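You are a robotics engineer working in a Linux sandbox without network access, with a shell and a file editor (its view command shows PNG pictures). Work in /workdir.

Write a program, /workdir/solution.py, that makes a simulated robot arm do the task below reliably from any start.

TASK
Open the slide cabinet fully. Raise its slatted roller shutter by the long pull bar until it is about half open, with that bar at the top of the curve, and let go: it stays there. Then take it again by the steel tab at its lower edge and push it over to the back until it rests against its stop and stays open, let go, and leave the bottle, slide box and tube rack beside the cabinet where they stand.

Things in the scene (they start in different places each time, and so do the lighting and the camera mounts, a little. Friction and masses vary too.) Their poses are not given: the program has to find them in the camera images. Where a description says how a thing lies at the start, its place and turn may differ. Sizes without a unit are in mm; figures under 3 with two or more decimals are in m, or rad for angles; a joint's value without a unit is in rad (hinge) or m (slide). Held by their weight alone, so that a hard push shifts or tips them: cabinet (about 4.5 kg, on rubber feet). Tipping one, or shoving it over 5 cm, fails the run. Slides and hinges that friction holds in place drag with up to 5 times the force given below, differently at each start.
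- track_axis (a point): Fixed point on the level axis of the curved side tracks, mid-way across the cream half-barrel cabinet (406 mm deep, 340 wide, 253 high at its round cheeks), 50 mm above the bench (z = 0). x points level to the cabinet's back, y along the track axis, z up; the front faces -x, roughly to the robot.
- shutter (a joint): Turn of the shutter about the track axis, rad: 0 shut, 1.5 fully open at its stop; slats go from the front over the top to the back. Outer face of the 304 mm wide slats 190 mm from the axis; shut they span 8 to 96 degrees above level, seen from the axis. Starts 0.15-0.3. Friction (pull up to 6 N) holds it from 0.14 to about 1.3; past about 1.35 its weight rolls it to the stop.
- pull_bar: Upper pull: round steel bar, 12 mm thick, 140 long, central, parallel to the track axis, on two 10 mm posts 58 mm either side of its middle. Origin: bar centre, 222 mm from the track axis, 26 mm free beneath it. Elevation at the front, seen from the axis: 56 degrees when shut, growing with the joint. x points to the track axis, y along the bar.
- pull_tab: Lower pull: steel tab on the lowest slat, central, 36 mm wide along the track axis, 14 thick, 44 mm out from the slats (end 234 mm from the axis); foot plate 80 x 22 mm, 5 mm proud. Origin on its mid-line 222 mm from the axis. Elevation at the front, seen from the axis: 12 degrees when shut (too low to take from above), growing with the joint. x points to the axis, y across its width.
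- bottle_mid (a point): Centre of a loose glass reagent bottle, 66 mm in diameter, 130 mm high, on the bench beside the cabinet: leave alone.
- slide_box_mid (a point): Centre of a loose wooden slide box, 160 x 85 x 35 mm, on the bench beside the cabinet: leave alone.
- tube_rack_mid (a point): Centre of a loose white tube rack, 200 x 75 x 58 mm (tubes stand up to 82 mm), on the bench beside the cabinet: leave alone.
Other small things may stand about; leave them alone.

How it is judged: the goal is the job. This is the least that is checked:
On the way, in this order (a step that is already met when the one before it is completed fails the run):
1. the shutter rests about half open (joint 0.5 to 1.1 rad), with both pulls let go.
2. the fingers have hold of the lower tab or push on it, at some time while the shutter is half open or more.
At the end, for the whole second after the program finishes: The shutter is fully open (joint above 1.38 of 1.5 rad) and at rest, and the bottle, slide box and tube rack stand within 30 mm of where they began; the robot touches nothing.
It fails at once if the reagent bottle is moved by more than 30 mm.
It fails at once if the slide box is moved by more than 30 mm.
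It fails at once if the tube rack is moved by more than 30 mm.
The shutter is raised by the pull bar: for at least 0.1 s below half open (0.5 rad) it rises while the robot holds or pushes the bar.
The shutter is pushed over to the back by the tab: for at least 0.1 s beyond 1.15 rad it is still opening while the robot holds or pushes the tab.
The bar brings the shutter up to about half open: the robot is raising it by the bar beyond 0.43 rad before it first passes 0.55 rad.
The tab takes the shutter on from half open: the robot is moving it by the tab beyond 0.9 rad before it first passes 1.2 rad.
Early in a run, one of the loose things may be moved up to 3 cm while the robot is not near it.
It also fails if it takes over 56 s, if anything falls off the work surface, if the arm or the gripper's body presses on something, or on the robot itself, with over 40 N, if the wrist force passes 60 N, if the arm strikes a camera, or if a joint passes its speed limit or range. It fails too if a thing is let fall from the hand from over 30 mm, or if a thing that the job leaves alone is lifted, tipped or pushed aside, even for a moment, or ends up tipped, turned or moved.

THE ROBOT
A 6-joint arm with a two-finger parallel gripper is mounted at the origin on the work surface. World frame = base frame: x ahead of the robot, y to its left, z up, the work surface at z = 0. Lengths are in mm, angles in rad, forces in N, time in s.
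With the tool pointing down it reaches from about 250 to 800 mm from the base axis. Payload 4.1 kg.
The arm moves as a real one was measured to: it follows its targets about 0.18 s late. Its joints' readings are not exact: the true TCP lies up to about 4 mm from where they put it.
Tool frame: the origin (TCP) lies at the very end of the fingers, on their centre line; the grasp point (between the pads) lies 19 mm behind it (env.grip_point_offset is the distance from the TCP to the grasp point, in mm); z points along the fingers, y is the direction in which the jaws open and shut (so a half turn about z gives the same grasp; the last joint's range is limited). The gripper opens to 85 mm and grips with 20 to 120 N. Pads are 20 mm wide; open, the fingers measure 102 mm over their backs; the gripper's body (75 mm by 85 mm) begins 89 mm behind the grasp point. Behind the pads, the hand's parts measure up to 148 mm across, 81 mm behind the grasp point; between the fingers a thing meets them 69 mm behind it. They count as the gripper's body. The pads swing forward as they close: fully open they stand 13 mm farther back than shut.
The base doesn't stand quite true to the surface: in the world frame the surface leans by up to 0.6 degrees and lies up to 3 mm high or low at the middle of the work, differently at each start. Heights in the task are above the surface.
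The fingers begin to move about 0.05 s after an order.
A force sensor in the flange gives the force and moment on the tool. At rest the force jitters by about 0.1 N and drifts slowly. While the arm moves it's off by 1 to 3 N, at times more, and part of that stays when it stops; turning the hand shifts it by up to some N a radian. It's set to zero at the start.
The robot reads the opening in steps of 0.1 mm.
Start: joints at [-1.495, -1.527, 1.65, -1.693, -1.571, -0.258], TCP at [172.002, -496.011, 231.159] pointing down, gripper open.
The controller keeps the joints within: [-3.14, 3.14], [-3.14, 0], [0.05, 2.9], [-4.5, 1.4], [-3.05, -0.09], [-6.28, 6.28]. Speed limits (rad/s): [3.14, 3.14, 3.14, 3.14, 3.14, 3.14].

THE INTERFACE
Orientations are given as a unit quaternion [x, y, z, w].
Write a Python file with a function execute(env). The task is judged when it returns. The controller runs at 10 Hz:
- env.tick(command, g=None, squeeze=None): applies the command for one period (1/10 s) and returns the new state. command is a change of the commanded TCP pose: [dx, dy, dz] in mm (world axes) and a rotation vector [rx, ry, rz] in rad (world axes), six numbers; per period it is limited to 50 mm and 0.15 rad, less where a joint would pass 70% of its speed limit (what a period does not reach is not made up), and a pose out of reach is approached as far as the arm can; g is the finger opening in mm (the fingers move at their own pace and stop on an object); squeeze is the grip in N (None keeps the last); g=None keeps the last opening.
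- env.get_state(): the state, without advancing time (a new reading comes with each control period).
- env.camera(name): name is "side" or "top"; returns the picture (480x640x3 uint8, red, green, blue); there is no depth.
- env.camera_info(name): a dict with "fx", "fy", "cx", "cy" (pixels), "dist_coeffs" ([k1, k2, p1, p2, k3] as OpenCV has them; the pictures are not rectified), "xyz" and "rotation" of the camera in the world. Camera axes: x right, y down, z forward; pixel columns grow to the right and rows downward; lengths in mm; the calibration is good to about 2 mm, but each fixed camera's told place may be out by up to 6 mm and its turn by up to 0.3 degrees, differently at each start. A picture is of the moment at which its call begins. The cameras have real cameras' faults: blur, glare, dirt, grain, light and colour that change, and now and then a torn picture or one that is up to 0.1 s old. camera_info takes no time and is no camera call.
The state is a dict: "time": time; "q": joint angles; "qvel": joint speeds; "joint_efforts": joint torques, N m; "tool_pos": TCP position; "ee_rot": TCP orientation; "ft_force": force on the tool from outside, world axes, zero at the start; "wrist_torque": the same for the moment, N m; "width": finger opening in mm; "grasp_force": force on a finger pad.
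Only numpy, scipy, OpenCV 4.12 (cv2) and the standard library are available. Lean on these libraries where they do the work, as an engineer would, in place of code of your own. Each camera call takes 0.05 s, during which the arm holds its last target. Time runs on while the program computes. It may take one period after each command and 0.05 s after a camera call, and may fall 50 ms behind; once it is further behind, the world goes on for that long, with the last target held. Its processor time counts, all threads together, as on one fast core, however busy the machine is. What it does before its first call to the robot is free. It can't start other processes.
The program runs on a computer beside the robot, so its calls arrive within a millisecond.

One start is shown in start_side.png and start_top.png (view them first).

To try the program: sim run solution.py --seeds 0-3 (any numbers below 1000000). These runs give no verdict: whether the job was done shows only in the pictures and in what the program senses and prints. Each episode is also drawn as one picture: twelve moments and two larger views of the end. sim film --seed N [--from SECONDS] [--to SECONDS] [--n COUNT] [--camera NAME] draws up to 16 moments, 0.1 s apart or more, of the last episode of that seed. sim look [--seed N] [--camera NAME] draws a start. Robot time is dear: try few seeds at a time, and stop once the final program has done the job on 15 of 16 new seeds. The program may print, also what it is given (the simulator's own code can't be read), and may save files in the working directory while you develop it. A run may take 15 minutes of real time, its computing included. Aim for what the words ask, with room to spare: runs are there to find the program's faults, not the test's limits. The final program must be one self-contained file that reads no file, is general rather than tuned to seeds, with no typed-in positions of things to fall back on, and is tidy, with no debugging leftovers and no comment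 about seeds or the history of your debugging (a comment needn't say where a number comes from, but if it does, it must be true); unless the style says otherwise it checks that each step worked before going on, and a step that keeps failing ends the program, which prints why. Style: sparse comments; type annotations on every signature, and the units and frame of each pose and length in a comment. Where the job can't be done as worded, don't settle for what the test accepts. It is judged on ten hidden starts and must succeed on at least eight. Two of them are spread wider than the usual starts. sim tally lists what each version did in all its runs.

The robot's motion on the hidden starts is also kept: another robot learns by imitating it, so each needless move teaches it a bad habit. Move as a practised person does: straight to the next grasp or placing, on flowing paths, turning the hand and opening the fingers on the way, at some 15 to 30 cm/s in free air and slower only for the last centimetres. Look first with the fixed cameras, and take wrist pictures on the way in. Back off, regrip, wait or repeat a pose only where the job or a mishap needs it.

View /workdir/start_side.png

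View /workdir/start_top.png

```bash
cd /workdir; ls -la; sim --help; sim run --help; sim look --help; sim film --help; nproc; python3 -c "import cv2,scipy,sys;print(cv2.__version__,scipy.__version__,sys.version)"
```

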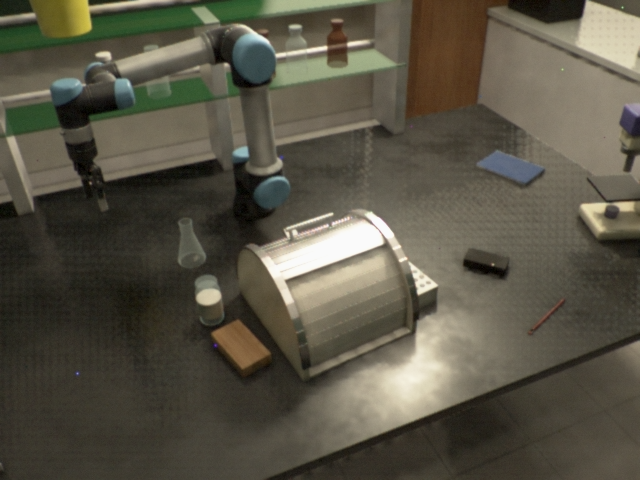

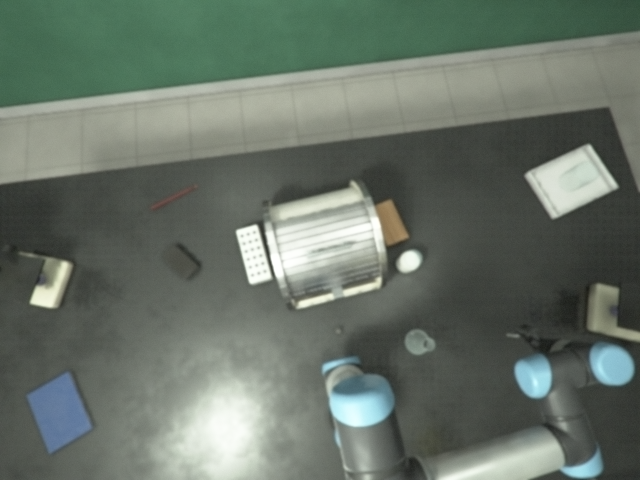

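```text
total 748
drwxr-xr-x  3 agent agent   4096 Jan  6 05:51 .
drwxr-xr-x 23 root  root    4096 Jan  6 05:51 ..
drwxr-xr-x  2 agent agent   4096 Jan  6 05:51 pics
-rw-r--r--  1 agent agent 400935 Jan  1  1970 start_side.png
-rw-r--r--  1 agent agent 351291 Jan  1  1970 start_top.png
usage: sim [-h] {run,look,film,tally} ...

positional arguments:
  {run,look,film,tally}

options:
  -h, --help            show this help message and exit
usage: sim run [-h] [--seeds SEEDS] [--film] program

positional arguments:
  program

options:
  -h, --help     show this help message and exit
  --seeds SEEDS
  --film
usage: sim look [-h] [--seed SEED] [--camera CAMERA]

options:
  -h, --help       show this help message and exit
  --seed SEED
  --camera CAMERA
usage: sim film [-h] [--seed SEED] [--from START] [--to STOP] [--n N]
                [--camera CAMERA]

options:
  -h, --help       show this help message and exit
  --seed SEED
  --from START
  --to STOP
  --n N
  --camera CAMERA
4
4.12.0 1.16.1 3.13.15 (main, Aug  5 2026, 12:25:43) [GCC 15.3.0]
```

```bash
cd /workdir; mkdir -p data; cat > cap.py <<'E'
import numpy as np, cv2, pickle, time, os
def execute(env):
    d={'state':env.get_state()}
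    for n in ('side','top'):
        d[n+'_info']=env.camera_info(n)
        d[n]=[env.camera(n) for _ in range(3)]
    k=len(os.listdir('data'))
    pickle.dump(d,open(f'data/c{k:02d}.pkl','wb'))
    print(k,d['state'],d['side_info'],d['top_info'],env.grip_point_offset,[a for a in dir(env) if a[0]!='_'])
E
sim run cap.py --seeds 0-1; ls data pics; sim look --seed 5
```

```text
seed 0: ran (1.6 s)
  peaks (forces smoothed over 0.04 s; joint_speed as a share of its limit): {'wrist_N': 0.02, 'joint_speed': 0.0}
  printed:
    1 {'time': 0.0, 'q': array([-1.495128, -1.527108,  1.64964 , -1.693188, -1.5708  , -0.258156]), 'qvel': array([ 0.00011036, -0.00029655, -0.00078266, -0.00019289, -0.00115924,
            0.00018031]), 'joint_efforts': array([-6.74372188e-02, -2.44831252e+01, -2.30054962e+01, -2.56528345e+00,
           -5.52326955e-03,  1.14824759e-02]), 'tool_pos': array([ 171.98646307, -495.99702983,  231.14200248]), 'ee_rot': array([ 8.14757209e-01, -5.79802282e-01, -4.62976328e-05, -5.27522951e-05]), 'ft_force': array([0., 0., 0.]), 'wrist_torque': array([-5.70504880e-05, -8.02718592e-04,  4.85572824e-04]), 'grasp_force': 0.0, 'width': 85.37400000000001} {'fx': 608.8, 'fy': 608.8, 'cx': 334.7, 'cy': 249.9, 'dist_coeffs': array([-0.0148,  0.    ,  0.    ,  0.    ,  0.    ]), 'xyz': array([1766.75349082, -469.36016257, 1128.37312978]), 'rotation': array([ 0.73820524,  0.50320008, -0.24484986, -0.37668455])} {'fx': 349.3333333333333, 'fy': 349.3333333333333, 'cx': 323.3933333333334, 'cy': 243.5, 'dist_coeffs': array([0., 0., 0., 0., 0.]), 'xyz': array([ 331.70126864,   17.21062088, 1290.73793694]), 'rotation': array([-0.69364065,  0.71099292, -0.07989706,  0.08347553])} 18.8 ['Unreachable', 'camera', 'camera_info', 'get_state', 'grip_point_offset', 'tick']
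seed 1: ran (1.6 s)
  peaks (forces smoothed over 0.04 s; joint_speed as a share of its limit): {'wrist_N': 0.03, 'joint_speed': 0.0}
  printed:
    0 {'time': 0.0, 'q': array([-1.495092, -1.527084,  1.649604, -1.693224, -1.570788, -0.258084]), 'qvel': array([-3.99231686e-04,  3.59195761e-05, -6.72042997e-04,  3.98410779e-04,
            4.73490800e-04,  4.69769370e-04]), 'joint_efforts': array([  0.23946499, -24.74438573, -22.96855035,  -2.55174508,
             0.04056386,   0.02671716]), 'tool_pos': array([ 172.00994485, -496.01605972,  231.1510239 ]), 'ee_rot': array([ 8.14746773e-01, -5.79816948e-01, -2.63344662e-05, -3.81430076e-05]), 'ft_force': array([0., 0., 0.]), 'wrist_torque': array([0.00930397, 0.00620229, 0.00350584]), 'grasp_force': 0.0, 'width': 85.37400000000001} {'fx': 608.8, 'fy': 608.8, 'cx': 334.7, 'cy': 249.9, 'dist_coeffs': array([-0.0148,  0.    ,  0.    ,  0.    ,  0.    ]), 'xyz': array([1775.55323048, -448.11789136, 1133.42047785]), 'rotation': array([ 0.75054366,  0.48628675, -0.25520389, -0.36753284])} {'fx': 349.3333333333333, 'fy': 349.3333333333333, 'cx': 323.3933333333334, 'cy': 243.5, 'dist_coeffs': array([0., 0., 0., 0., 0.]), 'xyz': array([ 324.82539046,   35.68569559, 1311.22591507]), 'rotation': array([-0.68845728,  0.71605093, -0.07986484,  0.08318202])} 18.8 ['Unreachable', 'camera', 'camera_info', 'get_state', 'grip_point_offset', 'tick']
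2 run
data:
c00.pkl
c01.pkl

pics:
picture: /workdir/pics/look_1.png
```

View /workdir/pics/look_1.png

```bash
cd /workdir; sim look --seed 5 --camera top; sim look --seed 5 --camera side;  python3 -c "
import cv2,glob
for f in glob.glob('pics/*'): print(f,cv2.imread(f).shape)"; sim tally
```

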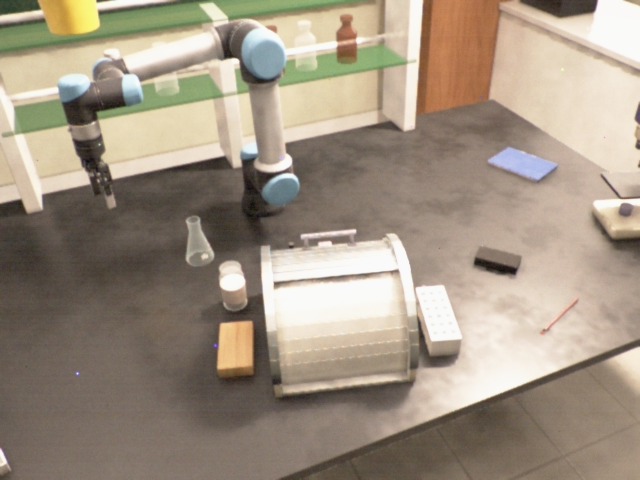

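```text
picture: /workdir/pics/look_2.png
picture: /workdir/pics/look_3.png
pics/look_3.png (480, 640, 3)
pics/look_1.png (480, 640, 3)
pics/look_2.png (480, 640, 3)
version 1, cap.py: 2 runs, on seeds 0-1; peak wrist force 0 N, highest fall 0 mm, largest shift of a thing to be left alone 0 mm
The program as it stands hasn't run.
```

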